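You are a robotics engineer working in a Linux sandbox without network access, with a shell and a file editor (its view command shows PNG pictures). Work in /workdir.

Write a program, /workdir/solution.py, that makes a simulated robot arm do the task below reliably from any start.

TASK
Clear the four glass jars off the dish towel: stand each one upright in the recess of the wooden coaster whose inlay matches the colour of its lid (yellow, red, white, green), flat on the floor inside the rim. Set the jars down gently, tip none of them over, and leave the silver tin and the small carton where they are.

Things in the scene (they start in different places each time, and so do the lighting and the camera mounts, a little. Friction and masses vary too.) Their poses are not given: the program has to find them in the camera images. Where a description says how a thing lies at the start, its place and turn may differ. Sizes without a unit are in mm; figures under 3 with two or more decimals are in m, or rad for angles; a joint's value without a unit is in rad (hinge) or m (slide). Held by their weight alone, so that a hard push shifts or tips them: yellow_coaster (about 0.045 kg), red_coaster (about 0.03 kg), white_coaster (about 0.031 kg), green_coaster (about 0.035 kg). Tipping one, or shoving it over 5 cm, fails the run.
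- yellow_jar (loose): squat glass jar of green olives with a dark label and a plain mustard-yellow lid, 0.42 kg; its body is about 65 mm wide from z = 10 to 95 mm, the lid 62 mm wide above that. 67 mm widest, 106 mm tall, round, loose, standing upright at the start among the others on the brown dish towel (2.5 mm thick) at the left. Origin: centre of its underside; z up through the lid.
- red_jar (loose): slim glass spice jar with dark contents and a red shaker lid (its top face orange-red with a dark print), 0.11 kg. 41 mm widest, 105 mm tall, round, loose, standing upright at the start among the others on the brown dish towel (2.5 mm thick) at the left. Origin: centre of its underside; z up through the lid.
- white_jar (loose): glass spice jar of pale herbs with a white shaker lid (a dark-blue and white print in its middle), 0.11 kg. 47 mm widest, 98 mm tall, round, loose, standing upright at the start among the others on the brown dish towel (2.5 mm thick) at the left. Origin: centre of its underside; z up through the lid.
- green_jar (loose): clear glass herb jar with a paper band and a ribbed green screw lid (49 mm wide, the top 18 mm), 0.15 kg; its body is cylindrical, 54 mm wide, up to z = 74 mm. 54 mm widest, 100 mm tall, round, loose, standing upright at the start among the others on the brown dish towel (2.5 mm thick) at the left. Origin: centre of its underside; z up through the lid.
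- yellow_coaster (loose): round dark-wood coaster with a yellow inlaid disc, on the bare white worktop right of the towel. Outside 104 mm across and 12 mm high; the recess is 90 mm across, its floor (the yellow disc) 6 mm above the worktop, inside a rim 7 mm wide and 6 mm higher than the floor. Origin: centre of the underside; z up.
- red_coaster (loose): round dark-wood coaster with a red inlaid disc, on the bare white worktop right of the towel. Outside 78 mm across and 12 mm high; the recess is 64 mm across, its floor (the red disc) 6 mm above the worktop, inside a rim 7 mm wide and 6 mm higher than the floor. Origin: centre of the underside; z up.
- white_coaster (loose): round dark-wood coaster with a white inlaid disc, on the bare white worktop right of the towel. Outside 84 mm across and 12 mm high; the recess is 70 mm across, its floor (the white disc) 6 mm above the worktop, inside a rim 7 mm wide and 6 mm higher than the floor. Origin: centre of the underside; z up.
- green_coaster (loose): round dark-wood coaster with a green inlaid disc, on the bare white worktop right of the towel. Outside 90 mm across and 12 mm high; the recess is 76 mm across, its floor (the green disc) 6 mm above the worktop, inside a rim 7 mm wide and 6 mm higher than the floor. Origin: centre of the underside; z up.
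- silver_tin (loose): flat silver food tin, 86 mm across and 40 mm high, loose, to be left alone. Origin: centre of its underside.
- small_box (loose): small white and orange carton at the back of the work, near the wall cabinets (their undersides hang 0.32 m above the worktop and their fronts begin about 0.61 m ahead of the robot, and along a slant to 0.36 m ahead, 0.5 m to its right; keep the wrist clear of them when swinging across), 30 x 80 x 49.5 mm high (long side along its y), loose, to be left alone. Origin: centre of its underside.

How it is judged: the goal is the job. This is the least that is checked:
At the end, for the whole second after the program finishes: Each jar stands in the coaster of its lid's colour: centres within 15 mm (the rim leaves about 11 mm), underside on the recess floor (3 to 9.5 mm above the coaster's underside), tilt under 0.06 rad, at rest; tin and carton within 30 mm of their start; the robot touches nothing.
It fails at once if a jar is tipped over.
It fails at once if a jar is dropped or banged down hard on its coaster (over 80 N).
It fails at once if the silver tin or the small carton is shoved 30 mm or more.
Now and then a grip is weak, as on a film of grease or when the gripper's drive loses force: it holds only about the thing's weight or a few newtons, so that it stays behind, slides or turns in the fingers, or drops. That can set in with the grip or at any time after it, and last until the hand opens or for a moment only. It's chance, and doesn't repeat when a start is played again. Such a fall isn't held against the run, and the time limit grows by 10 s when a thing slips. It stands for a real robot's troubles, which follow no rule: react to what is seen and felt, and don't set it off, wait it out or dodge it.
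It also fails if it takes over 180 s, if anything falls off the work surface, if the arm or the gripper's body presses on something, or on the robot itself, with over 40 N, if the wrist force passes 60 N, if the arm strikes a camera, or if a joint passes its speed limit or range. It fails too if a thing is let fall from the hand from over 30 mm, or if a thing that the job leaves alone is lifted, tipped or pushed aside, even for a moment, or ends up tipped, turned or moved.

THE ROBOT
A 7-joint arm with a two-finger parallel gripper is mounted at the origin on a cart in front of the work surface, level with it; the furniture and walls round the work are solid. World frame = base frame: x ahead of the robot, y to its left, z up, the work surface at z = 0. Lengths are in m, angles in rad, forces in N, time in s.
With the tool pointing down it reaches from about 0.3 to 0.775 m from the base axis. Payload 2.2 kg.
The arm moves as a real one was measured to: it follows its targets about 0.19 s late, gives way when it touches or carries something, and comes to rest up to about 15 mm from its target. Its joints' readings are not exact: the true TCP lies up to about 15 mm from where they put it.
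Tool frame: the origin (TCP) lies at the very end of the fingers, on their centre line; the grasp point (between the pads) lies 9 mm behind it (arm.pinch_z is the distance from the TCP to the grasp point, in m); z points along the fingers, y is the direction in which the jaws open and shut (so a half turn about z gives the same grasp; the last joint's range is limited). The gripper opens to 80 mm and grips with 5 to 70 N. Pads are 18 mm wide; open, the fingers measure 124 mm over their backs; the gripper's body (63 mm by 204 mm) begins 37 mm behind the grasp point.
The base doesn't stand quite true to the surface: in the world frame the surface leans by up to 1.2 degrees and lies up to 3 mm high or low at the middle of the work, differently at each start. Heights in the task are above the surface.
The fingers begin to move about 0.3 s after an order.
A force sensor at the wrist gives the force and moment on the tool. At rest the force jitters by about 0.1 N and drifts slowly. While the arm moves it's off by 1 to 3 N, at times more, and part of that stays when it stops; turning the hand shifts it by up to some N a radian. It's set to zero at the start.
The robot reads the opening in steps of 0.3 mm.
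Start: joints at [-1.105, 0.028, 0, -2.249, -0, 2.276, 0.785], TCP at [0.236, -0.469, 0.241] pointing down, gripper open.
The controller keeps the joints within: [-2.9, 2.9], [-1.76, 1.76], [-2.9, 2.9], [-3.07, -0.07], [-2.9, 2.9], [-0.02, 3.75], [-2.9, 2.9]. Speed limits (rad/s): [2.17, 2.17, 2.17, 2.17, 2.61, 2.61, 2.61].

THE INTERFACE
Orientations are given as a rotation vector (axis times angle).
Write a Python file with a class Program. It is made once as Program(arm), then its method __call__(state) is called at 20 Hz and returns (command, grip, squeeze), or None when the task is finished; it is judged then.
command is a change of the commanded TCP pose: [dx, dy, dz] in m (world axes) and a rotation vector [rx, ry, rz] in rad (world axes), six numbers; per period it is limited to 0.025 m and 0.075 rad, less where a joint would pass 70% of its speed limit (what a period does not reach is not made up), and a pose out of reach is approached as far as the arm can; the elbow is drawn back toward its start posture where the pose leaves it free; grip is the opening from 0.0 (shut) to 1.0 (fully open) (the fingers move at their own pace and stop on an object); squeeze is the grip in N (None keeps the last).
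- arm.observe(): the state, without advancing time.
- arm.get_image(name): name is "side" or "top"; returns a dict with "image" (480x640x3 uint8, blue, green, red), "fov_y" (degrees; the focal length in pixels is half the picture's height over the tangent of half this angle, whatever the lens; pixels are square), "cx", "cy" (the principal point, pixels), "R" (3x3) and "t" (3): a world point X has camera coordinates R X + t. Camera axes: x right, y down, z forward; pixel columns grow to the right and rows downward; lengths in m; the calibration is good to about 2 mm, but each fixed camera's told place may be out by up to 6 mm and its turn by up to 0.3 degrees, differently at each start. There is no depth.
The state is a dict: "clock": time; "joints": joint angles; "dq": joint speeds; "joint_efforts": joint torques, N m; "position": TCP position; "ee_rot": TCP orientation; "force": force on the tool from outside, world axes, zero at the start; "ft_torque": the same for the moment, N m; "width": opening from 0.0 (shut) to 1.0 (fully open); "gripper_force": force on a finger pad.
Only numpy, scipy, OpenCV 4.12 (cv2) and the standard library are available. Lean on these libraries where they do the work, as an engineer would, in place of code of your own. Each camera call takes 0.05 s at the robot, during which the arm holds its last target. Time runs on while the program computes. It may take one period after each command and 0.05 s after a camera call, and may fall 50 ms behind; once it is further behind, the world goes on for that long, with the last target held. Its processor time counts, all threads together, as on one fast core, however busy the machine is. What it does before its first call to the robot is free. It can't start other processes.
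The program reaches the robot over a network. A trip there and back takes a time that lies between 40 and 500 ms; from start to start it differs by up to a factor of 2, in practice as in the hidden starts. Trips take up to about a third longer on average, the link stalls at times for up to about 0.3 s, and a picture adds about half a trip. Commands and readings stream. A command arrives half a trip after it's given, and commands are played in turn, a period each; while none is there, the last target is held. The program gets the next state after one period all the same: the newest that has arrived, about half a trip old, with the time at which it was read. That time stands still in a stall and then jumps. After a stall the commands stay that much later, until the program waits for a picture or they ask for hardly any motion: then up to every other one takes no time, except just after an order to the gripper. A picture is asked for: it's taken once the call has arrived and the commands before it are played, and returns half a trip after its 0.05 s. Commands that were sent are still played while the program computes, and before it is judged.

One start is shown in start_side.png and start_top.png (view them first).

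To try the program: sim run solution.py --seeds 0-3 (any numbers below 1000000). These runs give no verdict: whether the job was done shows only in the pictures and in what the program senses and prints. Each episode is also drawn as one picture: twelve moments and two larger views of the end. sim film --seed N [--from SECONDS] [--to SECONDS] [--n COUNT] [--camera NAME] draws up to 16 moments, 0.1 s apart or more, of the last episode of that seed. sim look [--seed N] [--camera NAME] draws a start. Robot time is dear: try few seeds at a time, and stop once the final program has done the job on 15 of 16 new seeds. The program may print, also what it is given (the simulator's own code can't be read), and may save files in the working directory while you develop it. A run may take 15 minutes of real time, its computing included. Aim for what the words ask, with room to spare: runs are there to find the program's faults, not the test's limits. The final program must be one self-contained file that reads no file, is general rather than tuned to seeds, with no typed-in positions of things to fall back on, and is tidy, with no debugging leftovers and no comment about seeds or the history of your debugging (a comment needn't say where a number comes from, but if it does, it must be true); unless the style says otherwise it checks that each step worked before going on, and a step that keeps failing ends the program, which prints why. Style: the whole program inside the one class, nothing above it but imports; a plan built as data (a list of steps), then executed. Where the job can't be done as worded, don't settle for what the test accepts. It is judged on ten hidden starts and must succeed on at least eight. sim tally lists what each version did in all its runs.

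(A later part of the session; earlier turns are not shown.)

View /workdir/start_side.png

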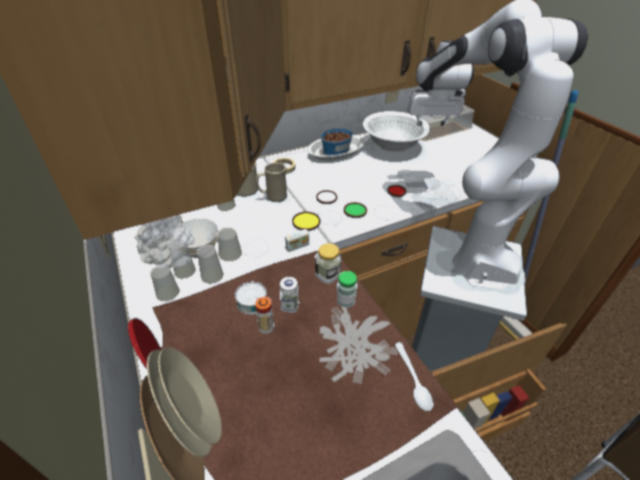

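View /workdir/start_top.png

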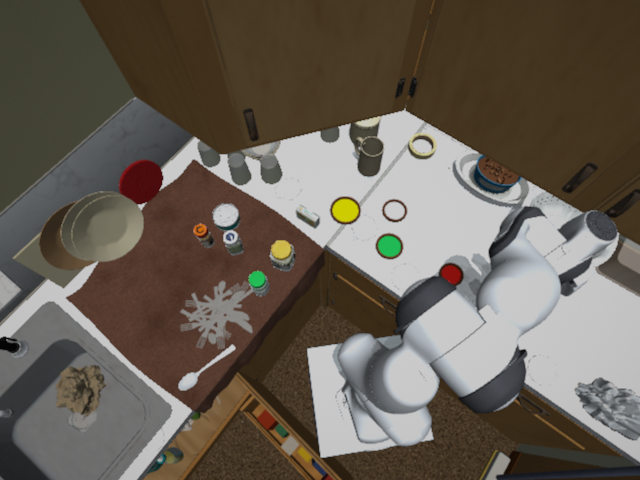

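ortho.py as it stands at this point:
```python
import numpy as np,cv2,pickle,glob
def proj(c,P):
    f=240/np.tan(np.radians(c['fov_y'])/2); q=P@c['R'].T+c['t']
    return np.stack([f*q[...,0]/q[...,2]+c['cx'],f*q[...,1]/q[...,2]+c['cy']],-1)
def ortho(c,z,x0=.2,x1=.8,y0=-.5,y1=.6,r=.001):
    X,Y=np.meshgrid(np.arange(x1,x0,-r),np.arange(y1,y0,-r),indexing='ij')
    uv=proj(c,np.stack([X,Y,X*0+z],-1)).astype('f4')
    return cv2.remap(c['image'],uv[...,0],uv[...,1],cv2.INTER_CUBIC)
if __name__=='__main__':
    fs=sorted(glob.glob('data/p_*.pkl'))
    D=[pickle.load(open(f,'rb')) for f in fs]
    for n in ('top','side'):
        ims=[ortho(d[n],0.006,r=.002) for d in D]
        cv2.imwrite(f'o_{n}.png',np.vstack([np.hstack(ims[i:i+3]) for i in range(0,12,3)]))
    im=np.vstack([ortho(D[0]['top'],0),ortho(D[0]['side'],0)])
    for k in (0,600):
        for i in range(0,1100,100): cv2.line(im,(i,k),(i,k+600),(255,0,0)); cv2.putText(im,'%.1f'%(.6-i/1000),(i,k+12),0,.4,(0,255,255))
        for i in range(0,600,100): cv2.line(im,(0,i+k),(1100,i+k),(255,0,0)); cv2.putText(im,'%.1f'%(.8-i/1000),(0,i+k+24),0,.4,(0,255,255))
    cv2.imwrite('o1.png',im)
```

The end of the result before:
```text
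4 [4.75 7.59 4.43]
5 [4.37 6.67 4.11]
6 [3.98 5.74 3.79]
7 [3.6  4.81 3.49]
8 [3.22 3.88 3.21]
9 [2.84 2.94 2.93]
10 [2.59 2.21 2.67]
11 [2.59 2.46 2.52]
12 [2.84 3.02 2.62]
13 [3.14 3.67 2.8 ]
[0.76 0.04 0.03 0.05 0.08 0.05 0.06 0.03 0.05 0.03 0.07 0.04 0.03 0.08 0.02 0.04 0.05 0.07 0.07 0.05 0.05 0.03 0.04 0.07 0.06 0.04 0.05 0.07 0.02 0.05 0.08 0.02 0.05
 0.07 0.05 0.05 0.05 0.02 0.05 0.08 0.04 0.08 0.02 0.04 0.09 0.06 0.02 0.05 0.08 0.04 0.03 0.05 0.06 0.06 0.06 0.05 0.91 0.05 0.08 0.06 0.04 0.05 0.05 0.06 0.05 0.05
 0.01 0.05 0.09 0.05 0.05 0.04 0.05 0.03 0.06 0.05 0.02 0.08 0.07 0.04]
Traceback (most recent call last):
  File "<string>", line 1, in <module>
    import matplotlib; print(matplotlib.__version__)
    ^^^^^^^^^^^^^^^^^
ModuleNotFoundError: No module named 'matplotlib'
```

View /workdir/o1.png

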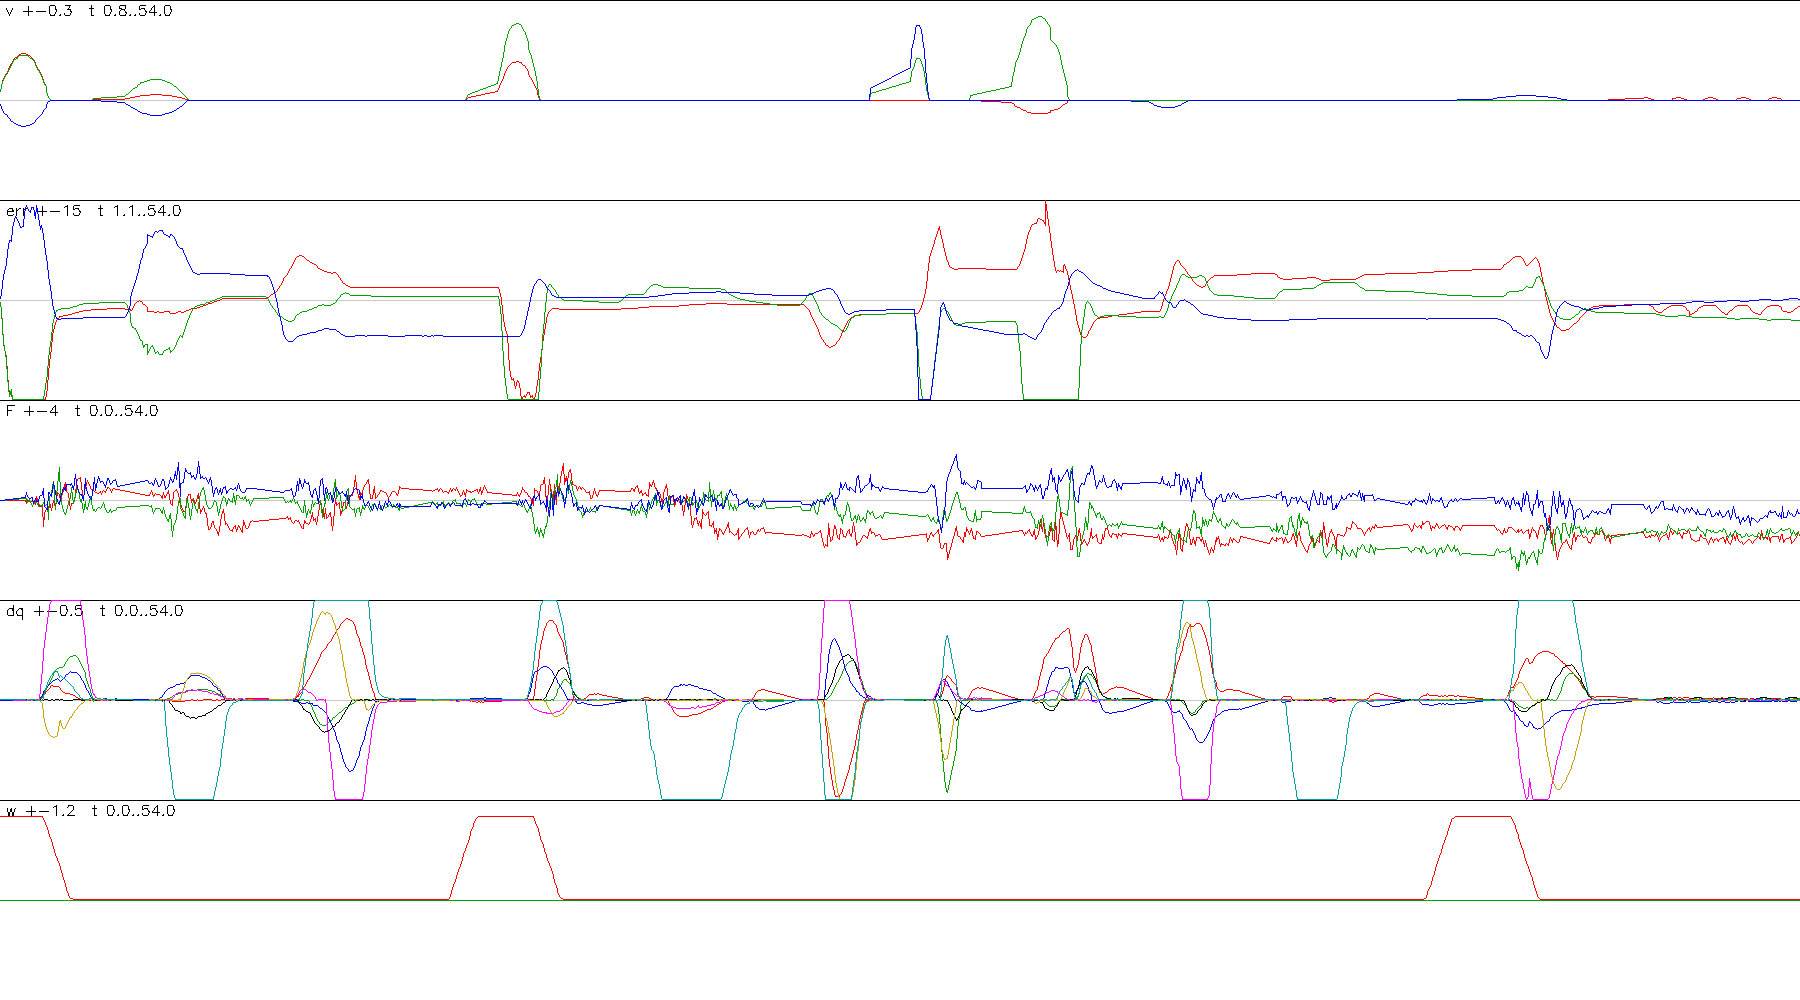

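```bash
cd /workdir; cat > solution.py <<'E'
import itertools
from collections import Counter, deque

import cv2
import numpy as np
from scipy import ndimage, sparse
from scipy.interpolate import interp1d
from scipy.optimize import least_squares
from scipy.sparse.csgraph import dijkstra
from scipy.spatial.transform import Rotation


class Program:
    """Stands four jars in the coasters of their lids' colours.

    The lids, the coasters and the robot's own finger pads are found in both cameras, and one fit
    makes cameras, joint readings and worktop agree. Each jar is then gripped from above, carried
    low along a planned route and lowered until the wrist feels the coaster. Lengths are in m.
    """

    class Fault(Exception):
        """A step did not have its intended result."""

    # radius: widest; lid, coaster: outer radii; grip: height of the grasp point; width: jar's width there
    JARS = {
        "yellow": dict(height=0.106, radius=0.0335, lid=0.0302, coaster=0.052, grip=0.083, width=0.065, weight=4.1),
        "red": dict(height=0.105, radius=0.0205, lid=0.0200, coaster=0.039, grip=0.083, width=0.041, weight=1.1),
        "white": dict(height=0.098, radius=0.0235, lid=0.0226, coaster=0.042, grip=0.081, width=0.047, weight=1.1),
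        "green": dict(height=0.100, radius=0.0270, lid=0.0244, coaster=0.045, grip=0.088, width=0.049, weight=1.5),
    }
    TOWEL, RECESS, RIM = 0.0025, 0.006, 0.012
    TIN_RADIUS, TIN_HEIGHT = 0.043, 0.0425
    CARTON_RADIUS, CARTON_HEIGHT = 0.055, 0.05

    # Fixed furniture in plan: the wall cabinets with their handles, and the worktop's usable part.
    CABINETS = np.float32([(0.9, 0.62), (0.61, 0.32), (0.61, 0.2), (0.68, -0.2), (0.1, -0.78), (1.2, -0.78)])
    WORKTOP = np.float32([(0.465, 0.065), (0.33, 0.22), (0.39, 0.4), (0.33, 0.58), (0.68, 0.58), (0.68, -0.24),
                          (0.4, -0.52), (0.24, -0.52), (0.24, -0.16)])

    # Modified Denavit-Hartenberg rows (a, d, twist in quarter turns); the last one ends at the TCP.
    LINKS = [(0, 0.333, 0), (0, 0, -1), (0, 0.316, 1), (0.0825, 0, 1), (-0.0825, 0.384, -1), (0, 0, 1),
             (0.088, 0.2192, 1)]
    PAD_BLOCK = (0.0087, 0.0075, 0.0088)  # half sizes of the two black pads when shut
    OPENING = 0.08
    SQUEEZE = 40.0
    PERIOD = 0.05

    TRAVEL_HEIGHT = 0.15  # grasp point of the empty hand, above the worktop
    CARRY_GAP = 0.042  # jar's underside above the worktop
    PASSING_GAP = 0.03  # jar's underside above whatever it crosses
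    LEFT_PARK, RIGHT_PARK = (0.30, 0.36, 0.2), (0.28, -0.36, 0.2)
    MAX_FAULTS = 4

    CELL = 0.0025
    GRID = np.stack(np.meshgrid(np.arange(0.24, 0.72, CELL), np.arange(-0.52, 0.64, CELL), indexing="ij"), -1)

    # ------------------------------------------------------------------ plan

    def __init__(self, arm):
        self.arm = arm
        self.plan = deque([
            ("survey",),
            ("show_pads_upright", (0.43, -0.22, 0.11)),
            ("show_pads_tilted", (0.44, -0.14, 0.16)),
            ("show_pads_tilted", (0.50, 0.06, 0.18)),
            ("show_pads_tilted", (0.47, 0.24, 0.22)),
            ("calibrate",),
            ("touch_a_lid",),
            ("calibrate",),
            ("find_obstacles",),
            ("plan_transfers",),
            ("inspect",),
        ])
        self.faults = Counter()
        self.cameras, self.survey_pictures = {}, []
        self.joint_offsets, self.plane = np.zeros(7), np.zeros(3)
        self.sightings, self.pad_sightings, self.touches = [], [], []
        self.jars, self.coasters = {}, {}  # colour: centre in plan
        self.low_obstacles = []  # (centre, radius, height)
        self.grasps = {}
        self.grip, self.held_width = 1.0, None
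        self.delay = 10  # periods from a command to the reading that shows it
        self.state = self.target = None
        self.history, self.trims = deque(maxlen=40), deque([np.zeros(6)] * 40, maxlen=40)
        self.prepare_map()
        self.commands = self.execute()

    def __call__(self, state):
        self.read(state)
        command = next(self.commands, None)
        return None if command is None else (command, self.grip, self.SQUEEZE)

    @staticmethod
    def transfer_steps(colour):
        return [(name, colour) for name in ("reach", "grasp", "lift", "carry", "set_down", "release")]

    def execute(self):
        """Runs the plan. A failed transfer is begun again from a fresh look; other failures end the program."""
        self.rebase()
        while self.plan:
            step = self.plan.popleft()
            try:
                yield from getattr(self, step[0])(*step[1:]) or ()
            except self.Fault as fault:
                print(f"{self.state['clock']:.0f} s, {' '.join(map(str, step))}: {fault}")
                self.faults[step] += 1
                colour = step[-1]
                if step not in self.transfer_steps(colour) or self.faults[step] >= self.MAX_FAULTS:
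                    print("Stopping: the job is not done.")
                    return
                while self.plan[0] in self.transfer_steps(colour):
                    self.plan.popleft()
                self.insert([("back_off", colour), ("find_again", colour)] + self.transfer_steps(colour))

    def insert(self, steps):
        self.plan.extendleft(reversed(steps))

    # ------------------------------------------------------------------ steps: survey and calibration

    def survey(self):
        self.grip = 0.0
        began = self.state["clock"]
        top, side = self.picture("top"), self.picture("side")
        self.delay = int(np.clip(((self.state["clock"] - began) / 2 + 0.15) / self.PERIOD, 6, 20))
        self.survey_pictures += [top, side]
        for colour, jar in self.JARS.items():
            height = self.TOWEL + jar["height"]
            lid = self.find(top, "lid", colour, height, self.GRID[..., 1] > 0.05)
            if lid is None or lid["score"] < 0.5:
                raise self.Fault(f"the {colour} jar is not to be seen")
            self.jars[colour] = lid["place"]
            self.sightings += filter(None, [lid, self.find(side, "lid", colour, height, self.around(lid["place"]))])
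        self.sight_coasters([top, side])

    def sight_coasters(self, pictures):
        for colour, picture in itertools.product(self.JARS, pictures):
            region = self.around(self.coasters[colour]) if colour in self.coasters else self.GRID[..., 1] < 0.2
            seen = self.find(picture, "coaster", colour, self.RECESS, region)
            if seen and seen["score"] > 0.7 and seen["quality"] > 0.75:
                self.coasters.setdefault(colour, seen["place"])
                self.sightings.append(seen)

    def show_pads_upright(self, place):
        yield from self.move([place], self.facing_side_camera(place), 0.3)
        yield from self.pause(self.delay + 2)
        self.sight_pads("side")

    def show_pads_tilted(self, place):
        """Holds the hand so that both cameras look at the pads from between the fingers."""
        side, top = (self.eye(self.cameras[name]) - place for name in ("side", "top"))
        jaws = np.cross(top, side)
        jaws /= np.linalg.norm(jaws)
        fingers = Rotation.from_rotvec(-0.85 * jaws).apply(-top / np.linalg.norm(top))
        yield from self.move([place], Rotation.from_matrix(np.c_[np.cross(jaws, fingers), jaws, fingers]), 0.3)
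        yield from self.pause(self.delay + 2)
        self.sight_pads("side")
        self.sight_pads("top")

    def touch_a_lid(self):
        """Feels the height of one lid with the shut fingers, and looks at them there."""
        middle = np.mean(list(self.jars.values()), 0)
        colour = min(("yellow", "white", "green"), key=lambda c: (
            np.linalg.norm(self.jars[c] - middle) + 10 * max(0.09 - self.cabinet_gap(self.jars[c]), 0)))
        height = self.TOWEL + self.JARS[colour]["height"]
        lid = self.above(self.jars[colour], height + self.arm.pinch_z)
        yield from self.move([lid + (0, 0, 0.04)], self.facing_side_camera(lid), 0.25)
        yield from self.move([lid + (0, 0, 0.016)], speed=0.06)
        yield from self.settle(0.003)
        self.sight_pads("side")
        if not (yield from self.lower_until_touch(lid[2] - 0.012, 2.5)):
            raise self.Fault(f"the {colour} lid is not where the cameras put it")
        self.sight_pads("side")
        self.touches.append((self.state["joints"], height))
        self.survey_pictures.append(self.picture("top"))
        yield from self.move([lid + (0, 0, 0.03)], speed=0.08)
        self.grip = 1.0
        self.sight_coasters(self.survey_pictures[-1:])

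    def sight_pads(self, name):
        picture = self.picture(name)
        seen = self.find_pads(picture)
        if seen:
            self.pad_sightings.append(seen)

    def calibrate(self):
        """Fits camera poses, joint offsets, the worktop's plane and the things' places to all sightings."""
        things = [("lid", c) for c in self.jars] + [("coaster", c) for c in self.coasters]
        guess = np.array([*self.jars.values(), *self.coasters.values()])
        spread = np.r_[np.tile([0.004] * 3 + [0.003] * 3, 2), [0.006] * 7, 0.002, 0.012, 0.012, [0.1] * guess.size]
        told = {picture["name"]: picture["told"] for picture in self.survey_pictures}
        seen = self.sightings + self.pad_sightings
        which = [things.index(s["thing"]) for s in self.sightings]
        heights = np.array([s["height"] for s in self.sightings])
        joints = np.array([s["joints"] for s in self.pad_sightings] + [q for q, _ in self.touches])
        pixels, weights = np.array([s["pixel"] for s in seen]), np.array([s["weight"] for s in seen])
        from_top = np.array([[s["camera"] == "top"] for s in seen])
        pads = len(self.pad_sightings)

        def adopt(scaled):
            values = scaled * spread
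            for name, change in zip(("side", "top"), values[:12].reshape(2, 6)):
                turn = Rotation.from_rotvec(change[3:]).as_matrix() @ told[name]["R"]
                self.cameras[name] = dict(told[name], R=turn, t=-turn @ (self.eye(told[name]) + change[:3]))
            self.joint_offsets, self.plane = values[12:19], values[19:22]
            return guess + values[22:].reshape(-1, 2)

        def misfit(scaled):
            places = adopt(scaled)
            hand, turn = self.kinematics(joints)
            points = np.vstack([self.above(places[which], heights), hand[:pads]])
            predicted = np.where(from_top, *(self.project(self.cameras[name], points) for name in ("top", "side")))
            tips = hand[pads:] + self.arm.pinch_z * turn[pads:, :, 2]
            felt = self.height_of(tips) - [height for _, height in self.touches]
            return np.r_[np.einsum("nij,nj->ni", weights, predicted - pixels).ravel(), felt / 0.0007, scaled]

        if pads < 4:
            raise self.Fault("the finger pads were seen too seldom")
        fit = least_squares(misfit, np.zeros(len(spread)), loss="soft_l1", f_scale=1.5, x_scale="jac", ftol=1e-4)
        errors = np.linalg.norm(fit.fun[:2 * len(seen)].reshape(-1, 2), axis=1)
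        if np.median(errors[-pads:]) > 4:
            raise self.Fault("the cameras and the joint readings cannot be made to agree")
        for (kind, colour), place in zip(things, adopt(fit.x)):
            (self.jars if kind == "lid" else self.coasters)[colour] = place
        self.rebase()
        self.fit = fit

    def find_obstacles(self):
        top = dict(self.survey_pictures[0], **self.cameras["top"])
        pale = self.colour_mask(self.plan_view(top, self.TIN_HEIGHT), "white")
        score = self.share(pale, 0, self.TIN_RADIUS) - self.share(pale, self.TIN_RADIUS + 0.004, self.TIN_RADIUS + 0.015)
        tin, tin_score = self.peak(score, self.GRID[..., 1] > 0.15)

        # The carton is the only finely coloured patch on the bare worktop.
        view = self.plan_view(top, 0.03).astype(np.float32)
        tint = cv2.GaussianBlur(view[..., 1] - view[..., 0], (0, 0), 0.7)
        bare = self.share(self.colour_mask(view.astype(np.uint8), "towel"), 0, 0.012) < 0.3
        for centre in [*self.coasters.values(), *self.jars.values()]:
            bare &= ~self.around(centre, 0.065)
        detail = np.minimum(np.abs(tint - cv2.GaussianBlur(tint, (0, 0), 2)), 10) * bare
        score = self.share(detail, 0, 0.04)
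        carton, carton_score = self.peak(score, (self.GRID[..., 0] > 0.5) & (np.abs(self.GRID[..., 1]) < 0.3))
        self.dbg = tin_score, carton_score
        self.low_obstacles = [(tin, self.TIN_RADIUS if tin_score > 0.5 else np.inf, self.TIN_HEIGHT),
                              (carton, self.CARTON_RADIUS if carton_score > 0.5 else np.inf, self.CARTON_HEIGHT)]

    def plan_transfers(self):
        """Orders the jars so that the grasps have the most room and the routes stay lowest."""
        missing = set(self.JARS) - set(self.coasters)
        if missing:
            raise self.Fault(f"no coaster seen for {sorted(missing)}")
        costs = {}

        def cost(colour, done):
            if (colour, done) not in costs:
                others = {c: (self.coasters if c in done else self.jars)[c] for c in self.JARS if c != colour}
                costs[colour, done] = self.choose_grasp(colour, others)["cost"] + self.route(colour, others)[1]
            return costs[colour, done]

        order = min(itertools.permutations(self.JARS),
                    key=lambda order: sum(cost(c, frozenset(order[:i])) for i, c in enumerate(order)))
        self.insert([step for colour in order for step in self.transfer_steps(colour)])

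    # ------------------------------------------------------------------ steps: one jar's transfer

    def reach(self, colour):
        jar = self.JARS[colour]
        grasp = self.grasps[colour] = self.choose_grasp(colour, self.others(colour))
        self.grip = 1.0
        yield from self.travel(self.above(self.jars[colour], self.TRAVEL_HEIGHT), grasp["pick"])
        yield from self.move([self.above(self.jars[colour], self.floor(colour) + jar["height"] + 0.02)], speed=0.06)
        yield from self.settle(0.0012)

    def grasp(self, colour):
        jar, grasp = self.JARS[colour], self.grasps[colour]
        floor = self.floor(colour)
        yield from self.move([self.above(self.jars[colour], floor + grasp["height"])], speed=0.04, force_limit=5)
        yield from self.settle(0.0015, force_limit=5)
        self.grip = 0.0
        yield from self.wait_for_fingers()
        if abs(self.width - jar["width"]) > 0.008:
            raise self.Fault(f"the fingers closed to {self.width * 1000:.0f} mm")
        self.held_width = self.width
        grasp["height"] = self.height_of(self.position) - floor
        self.rebase()

    def lift(self, colour):
        rise = self.CARRY_GAP + self.grasps[colour]["height"] + self.TOWEL
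        yield from self.move([self.above(self.jars[colour], rise)], speed=0.07)
        yield from self.settle(0.004)

    def carry(self, colour):
        grasp, others = self.grasps[colour], self.others(colour)
        path = self.route(colour, others)[0]
        step = np.linalg.norm(path[1] - path[0])
        gaps = ndimage.maximum_filter1d(self.carry_gap(path, colour, others), 2 * int(0.03 / step) + 1)
        index = np.arange(len(path))
        gaps = np.max(gaps - step * np.abs(index[:, None] - index), 1)
        points = self.above(path, gaps + grasp["height"])
        hover = self.above(path[-1], self.CARRY_GAP + grasp["height"])
        if gaps[0] > self.CARRY_GAP + 0.01:
            yield from self.move(points[:1], speed=0.1)
        yield from self.move(points, grasp["place"], 0.17)
        if gaps[-1] > self.CARRY_GAP + 0.01:
            yield from self.pause(4)
        yield from self.move([hover], speed=0.07, force_limit=6)
        yield from self.settle(0.002)

    def set_down(self, colour):
        seat = self.above(self.coasters[colour], self.RECESS + self.grasps[colour]["height"])
        touched = yield from self.lower_until_touch(seat[2] - 0.007, self.JARS[colour]["weight"] + 1.5)
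        self.jars[colour] = self.coasters[colour]
        self.dbg = touched, self.position - seat

    def release(self, colour):
        self.held_width = None
        self.grip = min((self.JARS[colour]["width"] + 0.026) / self.OPENING, 1.0)
        yield from self.wait_for_fingers()
        if self.width < self.grip * self.OPENING - 0.003:
            raise self.Fault("the fingers did not open")
        yield from self.withdraw()

    def withdraw(self):
        rise = self.TRAVEL_HEIGHT - self.height_of(self.target[0])
        if rise > 0:
            yield from self.move([self.target[0] + (0, 0, rise)], speed=0.07)
            yield from self.pause(3)

    # ------------------------------------------------------------------ steps: checking and recovery

    def back_off(self, colour):
        self.held_width = None
        yield from self.pause(self.delay, steer=False)
        self.grip = 1.0
        yield from self.wait_for_fingers()
        yield from self.withdraw()

    def park(self, place):
        yield from self.travel(self.above(place[:2], place[2]), self.hand_turn(np.arctan2(place[1], place[0])))
        yield from self.pause(self.delay // 2)
        return self.picture("top"), self.picture("side")

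    def find_again(self, colour):
        parks = [self.LEFT_PARK, self.RIGHT_PARK]
        for place in parks if self.position[1] < 0.1 else parks[::-1]:
            pictures = yield from self.park(place)
            centre = self.locate_jar(colour, pictures)
            if centre is not None:
                self.jars[colour] = centre
                return
        raise self.Fault("the jar is not to be seen standing")

    def inspect(self):
        pictures = yield from self.park(self.LEFT_PARK)
        self.dbg = {c: self.locate_jar(c, pictures) for c in self.JARS}

    # ------------------------------------------------------------------ grasp and route planning

    def others(self, colour):
        return {c: place for c, place in self.jars.items() if c != colour}

    def floor(self, colour):
        """Height of what the jar stands on."""
        return self.RECESS if np.linalg.norm(self.jars[colour] - self.coasters[colour]) < 0.02 else self.TOWEL

    def cabinet_gap(self, place):
        return -cv2.pointPolygonTest(self.CABINETS, (float(place[0]), float(place[1])), True)

    @staticmethod
    def hand_turn(heading, lean=0.0):
        """Fingers down, leaning toward the heading; the jaws open across it."""
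        return Rotation.from_euler("ZYX", np.stack(np.broadcast_arrays(heading, -lean, np.pi), -1))

    def facing_side_camera(self, place):
        away = place - self.eye(self.cameras["side"])
        return self.hand_turn(np.arctan2(away[1], away[0]))

    def choose_grasp(self, colour, others):
        """Hand orientations for both ends that keep the fingers from other jars and the wrist from the cabinets."""
        swings = np.linspace(-1.6, 1.6, 33)

        def best_turn(centre, lean):
            turns = self.hand_turn(np.arctan2(centre[1], centre[0]) + swings, lean)
            jaws, fingers = turns.as_matrix()[:, :2, 1], turns.as_matrix()[:, :2, 2]
            cost = 0.05 * swings ** 2
            cost += [(max(0.07 - self.cabinet_gap(p), 0) / 0.02) ** 2 for p in centre - 0.18 * fingers]
            for side in (-1, 1):
                cost += [(max(-self.cabinet_gap(p), 0) / 0.03) ** 2 for p in centre + side * 0.1 * jaws]
                for other, place in others.items():
                    for reach, size, wanted, scale in ((0.051, 0.015, 0.025, 0.01), (0.08, 0.03, 0.005, 0.08)):
                        gap = np.linalg.norm(centre + side * reach * jaws - place, axis=1) - size - self.JARS[other]["radius"]
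                        cost += (np.maximum(wanted - gap, 0) / scale) ** 2
            return turns[int(cost.argmin())], cost.min()

        options = []
        for lean in (0.0, 0.12, 0.24):
            (pick, pick_cost), (place, place_cost) = (best_turn(p[colour], lean) for p in (self.jars, self.coasters))
            options.append(dict(pick=pick, place=place, cost=pick_cost + place_cost + 2 * lean,
                                height=min(self.JARS[colour]["grip"] + 0.02 * lean, 0.089)))
        return min(options, key=lambda option: option["cost"])

    def prepare_map(self):
        self.map = self.GRID[::4, ::4].reshape(-1, 2)
        cells = np.arange(len(self.map)).reshape(self.GRID[::4, ::4].shape[:2])
        pairs = [(cells[:-1], cells[1:]), (cells[:, :-1], cells[:, 1:]),
                 (cells[:-1, :-1], cells[1:, 1:]), (cells[:-1, 1:], cells[1:, :-1])]
        self.map_links = np.hstack([np.stack([a.ravel(), b.ravel()]) for a, b in pairs])
        self.map_shape = cells.shape
        inside = np.array([cv2.pointPolygonTest(self.WORKTOP, tuple(p), True) for p in self.map])
        cabinets = np.array([self.cabinet_gap(p) for p in self.map])
        self.map_cost = 1 + 6 * np.clip((0.04 - inside) / 0.04, 0, 1) + (np.maximum(0.1 - cabinets, 0) / 0.01) ** 2

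    def carry_gap(self, places, colour, others, margin=0.01):
        """How high the carried jar's underside has to be above the worktop at each place."""
        radius = self.JARS[colour]["radius"] + margin
        discs = [(centre, size, height + self.PASSING_GAP) for centre, size, height in self.low_obstacles]
        for other, centre in others.items():
            jar = self.JARS[other]
            top = self.RECESS + jar["height"]
            fingertips = self.JARS[colour]["grip"] - self.arm.pinch_z
            discs += [(centre, jar["radius"], top + self.PASSING_GAP - 0.008),
                      (centre, jar["radius"] + 0.024, top + 0.012 - fingertips)]
        gap = np.full(len(places), self.CARRY_GAP)
        for centre, size, height in discs:
            gap = np.maximum(gap, height * (np.linalg.norm(places - centre, axis=1) < size + radius))
        return gap

    def route(self, colour, others):
        """The cheapest way from jar to coaster: low, over bare worktop, and clear of the cabinets."""
        start, goal = self.jars[colour], self.coasters[colour]
        cost = self.map_cost.copy()
        for margin in (0.015, 0.03):
            cost += (300 if margin < 0.02 else 40) * (self.carry_gap(self.map, colour, others, margin) - self.CARRY_GAP)
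        for other, centre in self.coasters.items():
            if other != colour:
                reach = self.JARS[other]["coaster"] + self.JARS[colour]["radius"]
                cost += 2 * (np.linalg.norm(self.map - centre, axis=1) < reach)
        a, b = self.map_links
        lengths = np.linalg.norm(self.map[a] - self.map[b], axis=1)
        graph = sparse.csr_matrix((lengths * (cost[a] + cost[b]) / 2, (a, b)), (len(cost),) * 2)
        cell, last = (np.linalg.norm(self.map - p, axis=1).argmin() for p in (start, goal))
        totals, following = dijkstra(graph, directed=False, indices=last, return_predecessors=True)
        total, points = totals[cell], [start]
        while cell != last:
            cell = following[cell]
            points.append(self.map[cell])
        return self.smooth(points[:max(len(points) - 1, 1)] + [goal], 0.015), total

    @staticmethod
    def along(points, fractions):
        """Points at the given fractions of a polyline's length, and that length."""
        points = np.asarray(points, float)
        run = np.r_[0, np.cumsum(np.linalg.norm(np.diff(points, axis=0), axis=1) + 1e-9)]
        return interp1d(run / run[-1], points, axis=0)(np.clip(fractions, 0, 1)), run[-1]

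    def smooth(self, points, radius):
        """Rounds a polyline's corners and keeps its ends."""
        even, length = self.along(points, np.linspace(0, 1, 120))
        mirrored = np.pad(even, ((119, 119), (0, 0)), "reflect", reflect_type="odd")
        return ndimage.gaussian_filter1d(mirrored, min(119 * radius / length, 25), axis=0)[119:-119]

    # ------------------------------------------------------------------ motion

    def kinematics(self, joints):
        """Grasp points and hand orientations for rows of joint readings."""
        angles = np.atleast_2d(joints) + self.joint_offsets - (0, 0, 0, 0, 0, 0, np.pi / 4)
        twists = np.broadcast_to([quarter * np.pi / 2 for *_, quarter in self.LINKS], angles.shape)
        links = Rotation.from_euler("XZ", np.c_[twists.ravel(), angles.ravel()]).as_matrix().reshape(-1, 7, 3, 3)
        place, turn = 0, np.eye(3)
        for i, (a, d, _) in enumerate(self.LINKS):
            place = place + a * turn[..., 0]
            turn = turn @ links[:, i]
            place = place + d * turn[..., 2]
        return place - self.arm.pinch_z * turn[..., 2], turn

    def read(self, state):
        self.state = state
        place, turn = self.kinematics(state["joints"])
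        self.position, self.turn = place[0], Rotation.from_matrix(turn[0])
        self.width = state["width"] * self.OPENING

    def rebase(self):
        """Takes the hand's present pose as the one asked for, without moving it."""
        self.read(self.state)
        self.target = self.position, self.turn
        self.history.extend([self.target] * self.history.maxlen)
        self.trims.extend([np.zeros(6)] * self.trims.maxlen)

    def error(self, pose):
        return np.r_[pose[0] - self.position, (pose[1] * self.turn.inv()).as_rotvec()]

    def command(self, place, turn, steer=True):
        """One period's command toward a pose, with a trim that takes out the arm's lasting error."""
        if self.held_width is not None and self.width < self.held_width - 0.008:
            raise self.Fault("the jar slipped out of the fingers")
        trim = np.zeros(6)
        earlier = self.history[-self.delay - 6]
        moved, turned = place - earlier[0], (turn * earlier[1].inv()).magnitude()
        if steer and np.linalg.norm(moved) < 0.06 and turned < 0.05:
            error = self.error(self.history[-self.delay]) - np.sum(list(self.trims)[-self.delay:], 0)
            if np.linalg.norm(moved) > 0.002:
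                error[:3] -= moved * (error[:3] @ moved) / (moved @ moved)
            trim = np.clip(0.14 * error, -np.repeat([0.001, 0.004], 3), np.repeat([0.001, 0.004], 3))
        tip_step = place - self.target[0] + self.arm.pinch_z * (turn.as_matrix() - self.target[1].as_matrix())[:, 2]
        step = np.r_[tip_step, (turn * self.target[1].inv()).as_rotvec()]
        self.target = place, turn
        self.history.append(self.target)
        self.trims.append(trim)
        return step + trim

    def check_force(self, before, limit):
        if np.linalg.norm(self.state["force"] - before) > limit:
            raise self.Fault("the hand met something")

    def move(self, points, turn=None, speed=0.1, force_limit=20):
        """Follows a polyline with gentle start and stop, turning the hand evenly on the way."""
        points, start_turn = [self.target[0], *points], self.target[1]
        swing = np.zeros(3) if turn is None else (turn * start_turn.inv()).as_rotvec()
        if np.linalg.norm(swing) > 2:
            swing = self.within_wrist_range(swing, points[-1])
        cruise = max(self.along(points, 0)[1] / speed, np.linalg.norm(swing) / 0.9) / self.PERIOD
        ramp = np.hanning(int(np.clip(cruise, 4, 10)) + 2)[1:-1]
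        pace = np.convolve(np.ones(int(cruise) + 1), ramp)
        fractions = np.cumsum(pace) / pace.sum()
        before = self.state["force"]
        for place, fraction in zip(self.along(points, fractions)[0], fractions):
            self.check_force(before, force_limit)
            yield self.command(place, Rotation.from_rotvec(fraction * swing) * start_turn)

    def within_wrist_range(self, swing, goal):
        """The same turn, taken the other way round if the last joint would otherwise pass its range."""
        sweep = np.arctan2(goal[1], goal[0]) - np.arctan2(self.position[1], self.position[0])
        if abs(self.state["joints"][6] + sweep - swing[2]) < 2.8:
            return swing
        return swing * (1 - 2 * np.pi / np.linalg.norm(swing))

    def travel(self, goal, turn):
        """Takes the empty hand across, drawn back from the cabinets on the way."""
        line = np.linspace(self.target[0], goal, 12)
        for point in line:
            while self.cabinet_gap(point) < 0.1:
                point[:2] *= 0.99
        yield from self.move(self.smooth([self.target[0], *line, goal], 0.015), turn, 0.32)

    def pause(self, periods, steer=True):
        for _ in range(periods):
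            yield self.command(*self.target, steer)

    def settle(self, tolerance, force_limit=20):
        """Waits until the hand rests at its target; heights may be out by twice the tolerance."""
        before, calm = self.state["force"], 0
        for period in range(self.delay + 50):
            error = self.error(self.target)
            miss = max(np.linalg.norm(error[:2]), abs(error[2]) / 2, np.linalg.norm(error[3:5]) / 15)
            calm = calm + 1 if miss < tolerance else 0
            if calm >= 3 and period >= self.delay - 2:
                return
            self.check_force(before, force_limit)
            yield self.command(*self.target)
        if miss > tolerance + 0.003:
            raise self.Fault(f"the hand stays {miss * 1000:.0f} mm from its target")

    def lower_until_touch(self, lowest, push):
        """Creeps down until the wrist feels the given push; says whether it did before the lowest height."""
        forces = []
        for _ in range(3):
            forces.append(self.state["force"][2])
            yield self.command(*self.target)
        free = np.mean(forces)
        touched = False
        while not touched and self.position[2] > lowest and self.target[0][2] > lowest - 0.02:
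            speed = 0.022 if self.target[0][2] > lowest + 0.016 else 0.012
            yield self.command(self.target[0] - (0, 0, speed * self.PERIOD), self.target[1])
            forces.append(self.state["force"][2])
            touched = min(forces[-2:]) - free > push
        self.rebase()
        return touched

    def wait_for_fingers(self):
        widths = deque(maxlen=4)
        began = self.width
        for period in range(self.delay + 40):
            yield self.command(*self.target, steer=False)
            widths.append(self.width)
            started = abs(self.width - began) > 0.002 or period > self.delay + 16
            if started and len(widths) == 4 and np.ptp(widths) < 0.0005:
                return

    # ------------------------------------------------------------------ vision

    def picture(self, name):
        told = self.arm.get_image(name)
        image = told.pop("image")
        self.read(self.arm.observe())
        return dict(self.cameras.setdefault(name, told), image=image, name=name, told=told)

    @staticmethod
    def eye(camera):
        return -camera["R"].T @ camera["t"]

    @staticmethod
    def project(camera, points):
        local = points @ camera["R"].T + camera["t"]
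        focal = 240 / np.tan(np.radians(camera["fov_y"]) / 2)
        return focal * local[..., :2] / local[..., 2:] + (camera["cx"], camera["cy"])

    def above(self, place, height):
        """The point at a height above a place on the worktop."""
        place = np.asarray(place)
        z = self.plane[0] + (place - (0.5, 0.05)) @ self.plane[1:] + height
        return np.concatenate([place, np.asarray(z)[..., None]], -1)

    def height_of(self, point):
        return point[..., 2] - self.above(point[..., :2], 0)[..., 2]

    @staticmethod
    def sample(image, pixels):
        pixels = pixels.astype(np.float32)
        return cv2.remap(image, pixels[..., 0], pixels[..., 1], cv2.INTER_CUBIC)

    def plan_view(self, picture, height):
        """The picture redrawn on the grid, true to scale for things at the given height."""
        return self.sample(picture["image"], self.project(picture, self.above(self.GRID, height)))

    def around(self, place, radius=0.035):
        return np.linalg.norm(self.GRID - place, axis=-1) < radius

    def peak(self, score, region):
        cell = np.unravel_index(np.where(region, score, -np.inf).argmax(), score.shape)
        return self.GRID[cell], score[cell]

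    @staticmethod
    def colour_mask(image, colour):
        h, s, v = cv2.split(cv2.cvtColor(image, cv2.COLOR_BGR2HSV))
        b, g, r = cv2.split(image.astype(np.int16))
        return {
            "yellow": (h >= 18) & (h <= 34) & (s > 105) & (v > 85),
            "green": (h >= 55) & (h <= 82) & (s > 80) & (v > 50),
            "red": ((h <= 15) | (h >= 172)) & (s > 115) & (r - g > 55),
            "blue": (b - g > 0.09 * b) & (b - r > 0.12 * b),
            "white": (s < 45) & (v > 85),
            "towel": ((h <= 14) | (h >= 172)) & (s > 45) & (v < 140),
        }[colour].astype(np.float32)

    def share(self, values, inner, outer):
        """Mean of the values in a ring round each grid cell."""
        n = int(outer / self.CELL) + 1
        distance = np.hypot(*np.mgrid[-n:n + 1, -n:n + 1]) * self.CELL
        ring = ((distance >= inner) & (distance <= outer)).astype(np.float32)
        return cv2.filter2D(values, -1, ring / ring.sum(), borderType=cv2.BORDER_CONSTANT)

    def lid_score(self, view, colour):
        radius = self.JARS[colour]["lid"]
        mask = self.colour_mask(view, colour)
        if colour == "white":
            blue = self.colour_mask(view, "blue")
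            middle = np.minimum(1.5 * self.share(blue, 0, 0.012), 1)
            return middle * self.share(mask, 0.015, radius) - 2 * self.share(blue, 0.017, 0.03)
        return self.share(mask, 0, radius) - 1.2 * self.share(mask, radius + 0.004, radius + 0.012)

    def coaster_score(self, view, colour):
        radius = self.JARS[colour]["coaster"]
        mask, light = self.colour_mask(view, colour), view.max(2).astype(np.float32)
        inlay = self.share(mask, 0, radius - 0.012)
        beside = np.minimum(self.share(light, radius - 0.018, radius - 0.011),
                            self.share(light, radius + 0.003, radius + 0.009))
        dark_rim = 1 - self.share(light, radius - 0.007, radius) / (beside + 1)
        if colour == "white":
            return inlay * np.minimum(3 * dark_rim, 1)
        return inlay - self.share(mask, radius, radius + 0.008) + 0.2 * dark_rim

    def find(self, picture, kind, colour, height, region):
        """Sighting of a lid or coaster within a region of the grid: by colour first, then by its outline."""
        score_map = self.lid_score if kind == "lid" else self.coaster_score
        place, score = self.peak(score_map(self.plan_view(picture, height), colour), region)
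        centre = self.above(place, height)
        angles = np.linspace(0, 2 * np.pi, 48, endpoint=False)
        outward = np.c_[np.cos(angles), np.sin(angles), 0 * angles]
        outline = centre + self.JARS[colour][kind] * outward
        if kind == "coaster":  # its silhouette is the rim's top at the back and its foot in front
            outline[:, 2] += self.RIM / 2 * np.sign(outward @ (centre - self.eye(picture)))
            outline -= 0.001 * outward
        image = picture["image"].astype(np.float32)
        outline = self.project(picture, outline)
        normals = self.normals(outline)
        shifts = self.shifts(3)
        shift = shifts[np.sqrt(self.edge(image, outline + shifts[:, None], normals, kind)).mean(1).argmax()]
        fine, quality = self.fit_outline(image, outline + shift, normals, kind)
        if score < 0.05 or quality < 0.55:
            return None
        return dict(thing=(kind, colour), camera=picture["name"], height=height, place=place, score=score,
                    quality=quality, pixel=self.project(picture, centre) + shift + fine, weight=np.eye(2) / 0.25)

    def find_pads(self, picture):
        """Sighting of the shut pads: a black block near where the joint readings put it."""
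        image = picture["image"].astype(np.float32)
        corners = np.array(list(itertools.product(*[(-half, half) for half in self.PAD_BLOCK])))
        hull = cv2.convexHull(self.project(picture, self.position + self.turn.apply(corners)).astype(np.float32))[:, 0]
        outline = self.along([*hull, hull[0]], np.arange(40) / 40)[0]
        pixel = self.project(picture, self.position)
        shifts = self.shifts(4 if self.joint_offsets.any() else 10)

        def tone(scale):
            colours = self.sample(image, pixel + scale * (outline - pixel) + shifts[:, None])
            return np.log(np.minimum(colours.max(-1) + 2 * np.ptp(colours, axis=-1), 150) + 10).mean(1)

        score = tone(1.4) - (tone(0.25) + tone(0.6)) / 2
        shift = shifts[score.argmax()]
        vivid = image + 2 * (image - image.mean(2, keepdims=True))
        fine, quality = self.fit_outline(vivid, outline + shift, self.normals(outline), "pads")
        if score.max() < 0.2 or quality < 0.4:
            return None
        # The fingers frame the block across the jaws; along them it meets an unknown background.
        across = self.project(picture, self.position + self.turn.apply((0, 0.01, 0))) - pixel
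        across /= np.linalg.norm(across)
        weight = np.array([across / 0.3, across[::-1] * (1, -1) / 0.5])
        return dict(camera=picture["name"], joints=self.state["joints"], pixel=pixel + shift + fine, weight=weight,
                    score=score.max(), quality=quality, outline=outline + shift + fine)

    @staticmethod
    def shifts(reach):
        steps = np.arange(-reach, reach + 0.01, 0.5)
        return np.stack(np.meshgrid(steps, steps), -1).reshape(-1, 2)

    @staticmethod
    def normals(outline):
        tangents = np.roll(outline, 1, 0) - np.roll(outline, -1, 0)
        normals = tangents[:, ::-1] * (1, -1) / np.linalg.norm(tangents, axis=1, keepdims=True)
        return normals * np.sign(np.sum(normals * (outline - outline.mean(0))))

    def edge(self, image, pixels, normals, kind):
        """Colour change across an outline. Rims and pads are dark, so for them it must lighten outward."""
        outer, inner = self.sample(image, pixels + normals / 2), self.sample(image, pixels - normals / 2)
        size = np.linalg.norm(outer - inner, axis=-1)
        return size if kind == "lid" else size * (outer.max(-1) > inner.max(-1))

    def fit_outline(self, image, outline, normals, kind):
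        """Sub-pixel shift that lays an outline on the picture's edges, and the share of it that lies on one."""
        reach = np.linspace(-1.5, 1.5, 25)
        strength = self.edge(image, outline + reach[:, None, None] * normals, normals, kind)
        strength = ndimage.gaussian_filter1d(strength, 2, axis=0, mode="nearest")
        best = strength.argmax(0)
        if kind == "pads":  # the innermost clear edge, since bright parts of the hand lie close outside
            crest = (strength == ndimage.maximum_filter1d(strength, 3, axis=0)) & (strength > 0.3 * strength.max(0))
            best = crest.argmax(0)
        offsets = reach[best]
        found = (np.abs(offsets) < 1.4) & (strength.max(0) > 8)
        model = np.c_[normals, np.ones(len(normals))]
        fit = np.zeros(3)
        for _ in range(6):
            weight = found / (1 + ((offsets - model @ fit) / 0.4) ** 2)
            fit = np.linalg.solve((model.T * weight) @ model + np.diag([0.1, 0.1, 2]), (model.T * weight) @ offsets)
        return fit[:2], np.mean(found & (np.abs(offsets - model @ fit) < 0.6))

    def locate_jar(self, colour, pictures):
        """Centre of a standing jar, or None."""
        top, side = pictures
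        height = self.JARS[colour]["height"] + 0.004
        lid = self.find(top, "lid", colour, height, True)
        if lid is None:
            return None
        fit = least_squares(lambda p: self.project(top, self.above(p, height + 0.002)) - lid["pixel"], lid["place"])
        return fit.x
E
cat > wrap.py <<'E'

import pickle, time, os
Base = Program
class Program(Base):
    def __init__(s, arm):
        s.log=[]; s.pics=[]; s.cur=None; s.ev=[]
        super().__init__(arm)
        for n in ('survey','calibrate','touch_a_lid','find_obstacles','plan_transfers','reach','grasp','lift','carry','set_down','release','inspect','find_again','back_off'):
            if hasattr(s,n): setattr(s,n,s.wrap(n,getattr(s,n)))
    def wrap(s,n,f):
        def g(*a):
            s.cur=(n,)+a; t=s.state['clock']; s.dbg=''
            yield from f(*a) or ()
            x=''
            if n in('reach','grasp','carry'): x='err %s w %.1f F %s'%((s.error(s.target)*1000).round(1),s.width*1000,s.state['force'].round(1))
            if n=='reach': x+=' gcost %.2f h %.3f'%(s.grasps[a[0]]['cost'],s.grasps[a[0]]['height'])
            if n=='calibrate': x='delay %d pads %d things %d '%(s.delay,len(s.pad_sightings),len(s.sightings))+str((np.r_[s.joint_offsets,s.plane]*1000).round(1))
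            if n=='set_down': x='F %s d %s'%(s.state['force'].round(1),((s.position-s.above(s.coasters[a[0]],s.RECESS+s.grasps[a[0]]['height']))*1000).round(1))
            if n=='inspect' and isinstance(s.dbg,dict): x={c:None if p is None else ((p-s.coasters[c])*1000).round(1).tolist() for c,p in s.dbg.items()}; s.dbg=''
            print('%.1f-%.1f'%(t,s.state['clock']),n,*a,x,s.dbg if n=='find_obstacles' else '')
        return g
    def picture(s,n):
        p=super().picture(n); s.pics.append(dict(p,st=s.state,step=s.cur)); return p
    def __call__(s,st):
        try: r=super().__call__(st)
        except Exception:
            import traceback; traceback.print_exc(); r=None
        s.log.append(dict(st,step=s.cur,pos=s.position,tgt=s.target[0],grip=s.grip))
        if r is None or (st['clock']>175 and len(s.log)%20==0): s.dump()
        return r
    def dump(s):
        if not hasattr(s,'fn'): s.fn='/workdir/data/r_%d.pkl'%(time.time()*1000)
        d={k:getattr(s,k,None) for k in('log','pics','sightings','pad_sightings','touches','jars','coasters','cameras','plane','joint_offsets','low_obstacles')}
        d['fun']=s.fit.fun if hasattr(s,'fit') else None
        pickle.dump(d,open(s.fn,'wb')); print(s.fn)
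E
cat > off.py <<'E'
import pickle,glob,numpy as np,cv2,time
from solution import Program
class Arm:
    pinch_z=.0088
    def __init__(s,d): s.d=d
    def get_image(s,n): return dict(s.d[n])
    def observe(s): return dict(clock=.7,joints=np.array([-1.105,0.028,0,-2.249,0,2.276,.785]),width=1.,force=np.zeros(3))
if __name__=='__main__':
  T=[]
  for f in sorted(glob.glob('data/p_*.pkl')):
    a=Arm(pickle.load(open(f,'rb')));p=Program(a);p.read(a.observe());p.survey();p.find_obstacles();t=time.process_time();p.plan_transfers()
    order=[s[1] for s in p.plan if s[0]=='reach'];print(len(p.sightings),np.round(p.dbg,2),order,round(time.process_time()-t,2))
    im=cv2.resize(p.plan_view(p.survey_pictures[0],.03),None,fx=1.25,fy=1.25);px=lambda q:np.round((np.array(q)-p.GRID[0,0])[...,::-1]/.002).astype('i4')
    for c,r,h in p.low_obstacles: cv2.circle(im,tuple(px(c)),int(min(r,1)/.002),(255,0,255))
    cv2.polylines(im,[px(p.CABINETS),px(p.WORKTOP)],True,(255,0,0))
    for c in order:
        o=p.others(c);path,_=p.route(c,o);g=p.carry_gap(path,c,o);gr=p.choose_grasp(c,o);print('   ',c,g.max(),round(gr['cost'],2),round(gr['height'],4))
        col=dict(red=(0,0,255),green=(0,255,0),yellow=(0,255,255),white=(255,255,0))[c]
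        cv2.polylines(im,[px(path)],False,col)
        for q,k in((path[0],'pick'),(path[-1],'place')):
            y=gr[k].as_matrix()[:2,1]*.062;cv2.line(im,tuple(px(q-y)),tuple(px(q+y)),col,2)
        p.jars[c]=p.coasters[c]
    T.append(im[::-1,::-1])
  cv2.imwrite('o1.png',np.vstack([np.hstack(T[i:i+3]) for i in range(0,12,3)]))
E
python3 off.py
```

View /workdir/o1.png

```text
16 [0.98 1.11] ['white', 'green', 'red', 'yellow'] 0.4
    white 0.042 0.02 0.081
    green 0.042 0.01 0.088
    red 0.042 0.0 0.083
    yellow 0.042 0.0 0.083
15 [0.9 2.2] ['yellow', 'red', 'white', 'green'] 0.25
    yellow 0.042 0.0 0.083
    red 0.042 0.0 0.083
    white 0.042 0.0 0.081
    green 0.042 0.29 0.089
16 [0.95 2.55] ['yellow', 'white', 'red', 'green'] 0.41
    yellow 0.042 0.0 0.083
    white 0.042 0.47 0.0834
    red 0.042 0.56 0.0878
    green 0.042 0.0 0.088
15 [0.94 1.49] ['green', 'red', 'yellow', 'white'] 0.38
    green 0.042 0.0 0.088
    red 0.042 0.0 0.083
    yellow 0.042 0.0 0.083
    white 0.042 0.24 0.0834
16 [0.96 1.78] ['green', 'white', 'red', 'yellow'] 0.38
    green 0.042 0.0 0.088
    white 0.042 0.01 0.081
    red 0.042 0.09 0.083
    yellow 0.042 0.0 0.083
15 [0.92 2.61] ['green', 'white', 'red', 'yellow'] 0.27
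    green 0.042 0.0 0.088
    white 0.042 0.14 0.081
    red 0.042 0.0 0.083
    yellow 0.042 0.24 0.0854
16 [0.96 1.69] ['yellow', 'red', 'green', 'white'] 0.39
    yellow 0.042 0.0 0.083
    red 0.042 0.4 0.0854
    green 0.042 0.01 0.088
    white 0.042 0.0 0.081
16 [0.98 1.48] ['yellow', 'green', 'red', 'white'] 0.41
    yellow 0.043800000000000006 0.0 0.083
    green 0.042 0.0 0.088
    red 0.042 0.0 0.083
    white 0.042 0.48 0.0858
16 [0.9  2.31] ['yellow', 'white', 'green', 'red'] 0.4
    yellow 0.042 0.24 0.0854
    white 0.042 0.0 0.081
    green 0.042 0.24 0.089
    red 0.042 0.0 0.083
15 [0.98 1.62] ['red', 'white', 'yellow', 'green'] 0.4
    red 0.042 0.4 0.0854
    white 0.042 0.0 0.081
    yellow 0.042 0.01 0.083
    green 0.042 0.62 0.089
16 [0.93 2.08] ['green', 'red', 'yellow', 'white'] 0.36
    green 0.042 0.0 0.088
    red 0.042 0.0 0.083
    yellow 0.042 0.25 0.0854
    white 0.042 0.07 0.081
15 [0.97 1.32] ['yellow', 'white', 'red', 'green'] 0.36
    yellow 0.042 0.0 0.083
    white 0.042 0.0 0.081
    red 0.042 0.03 0.083
    green 0.044800000000000006 0.0 0.088
```

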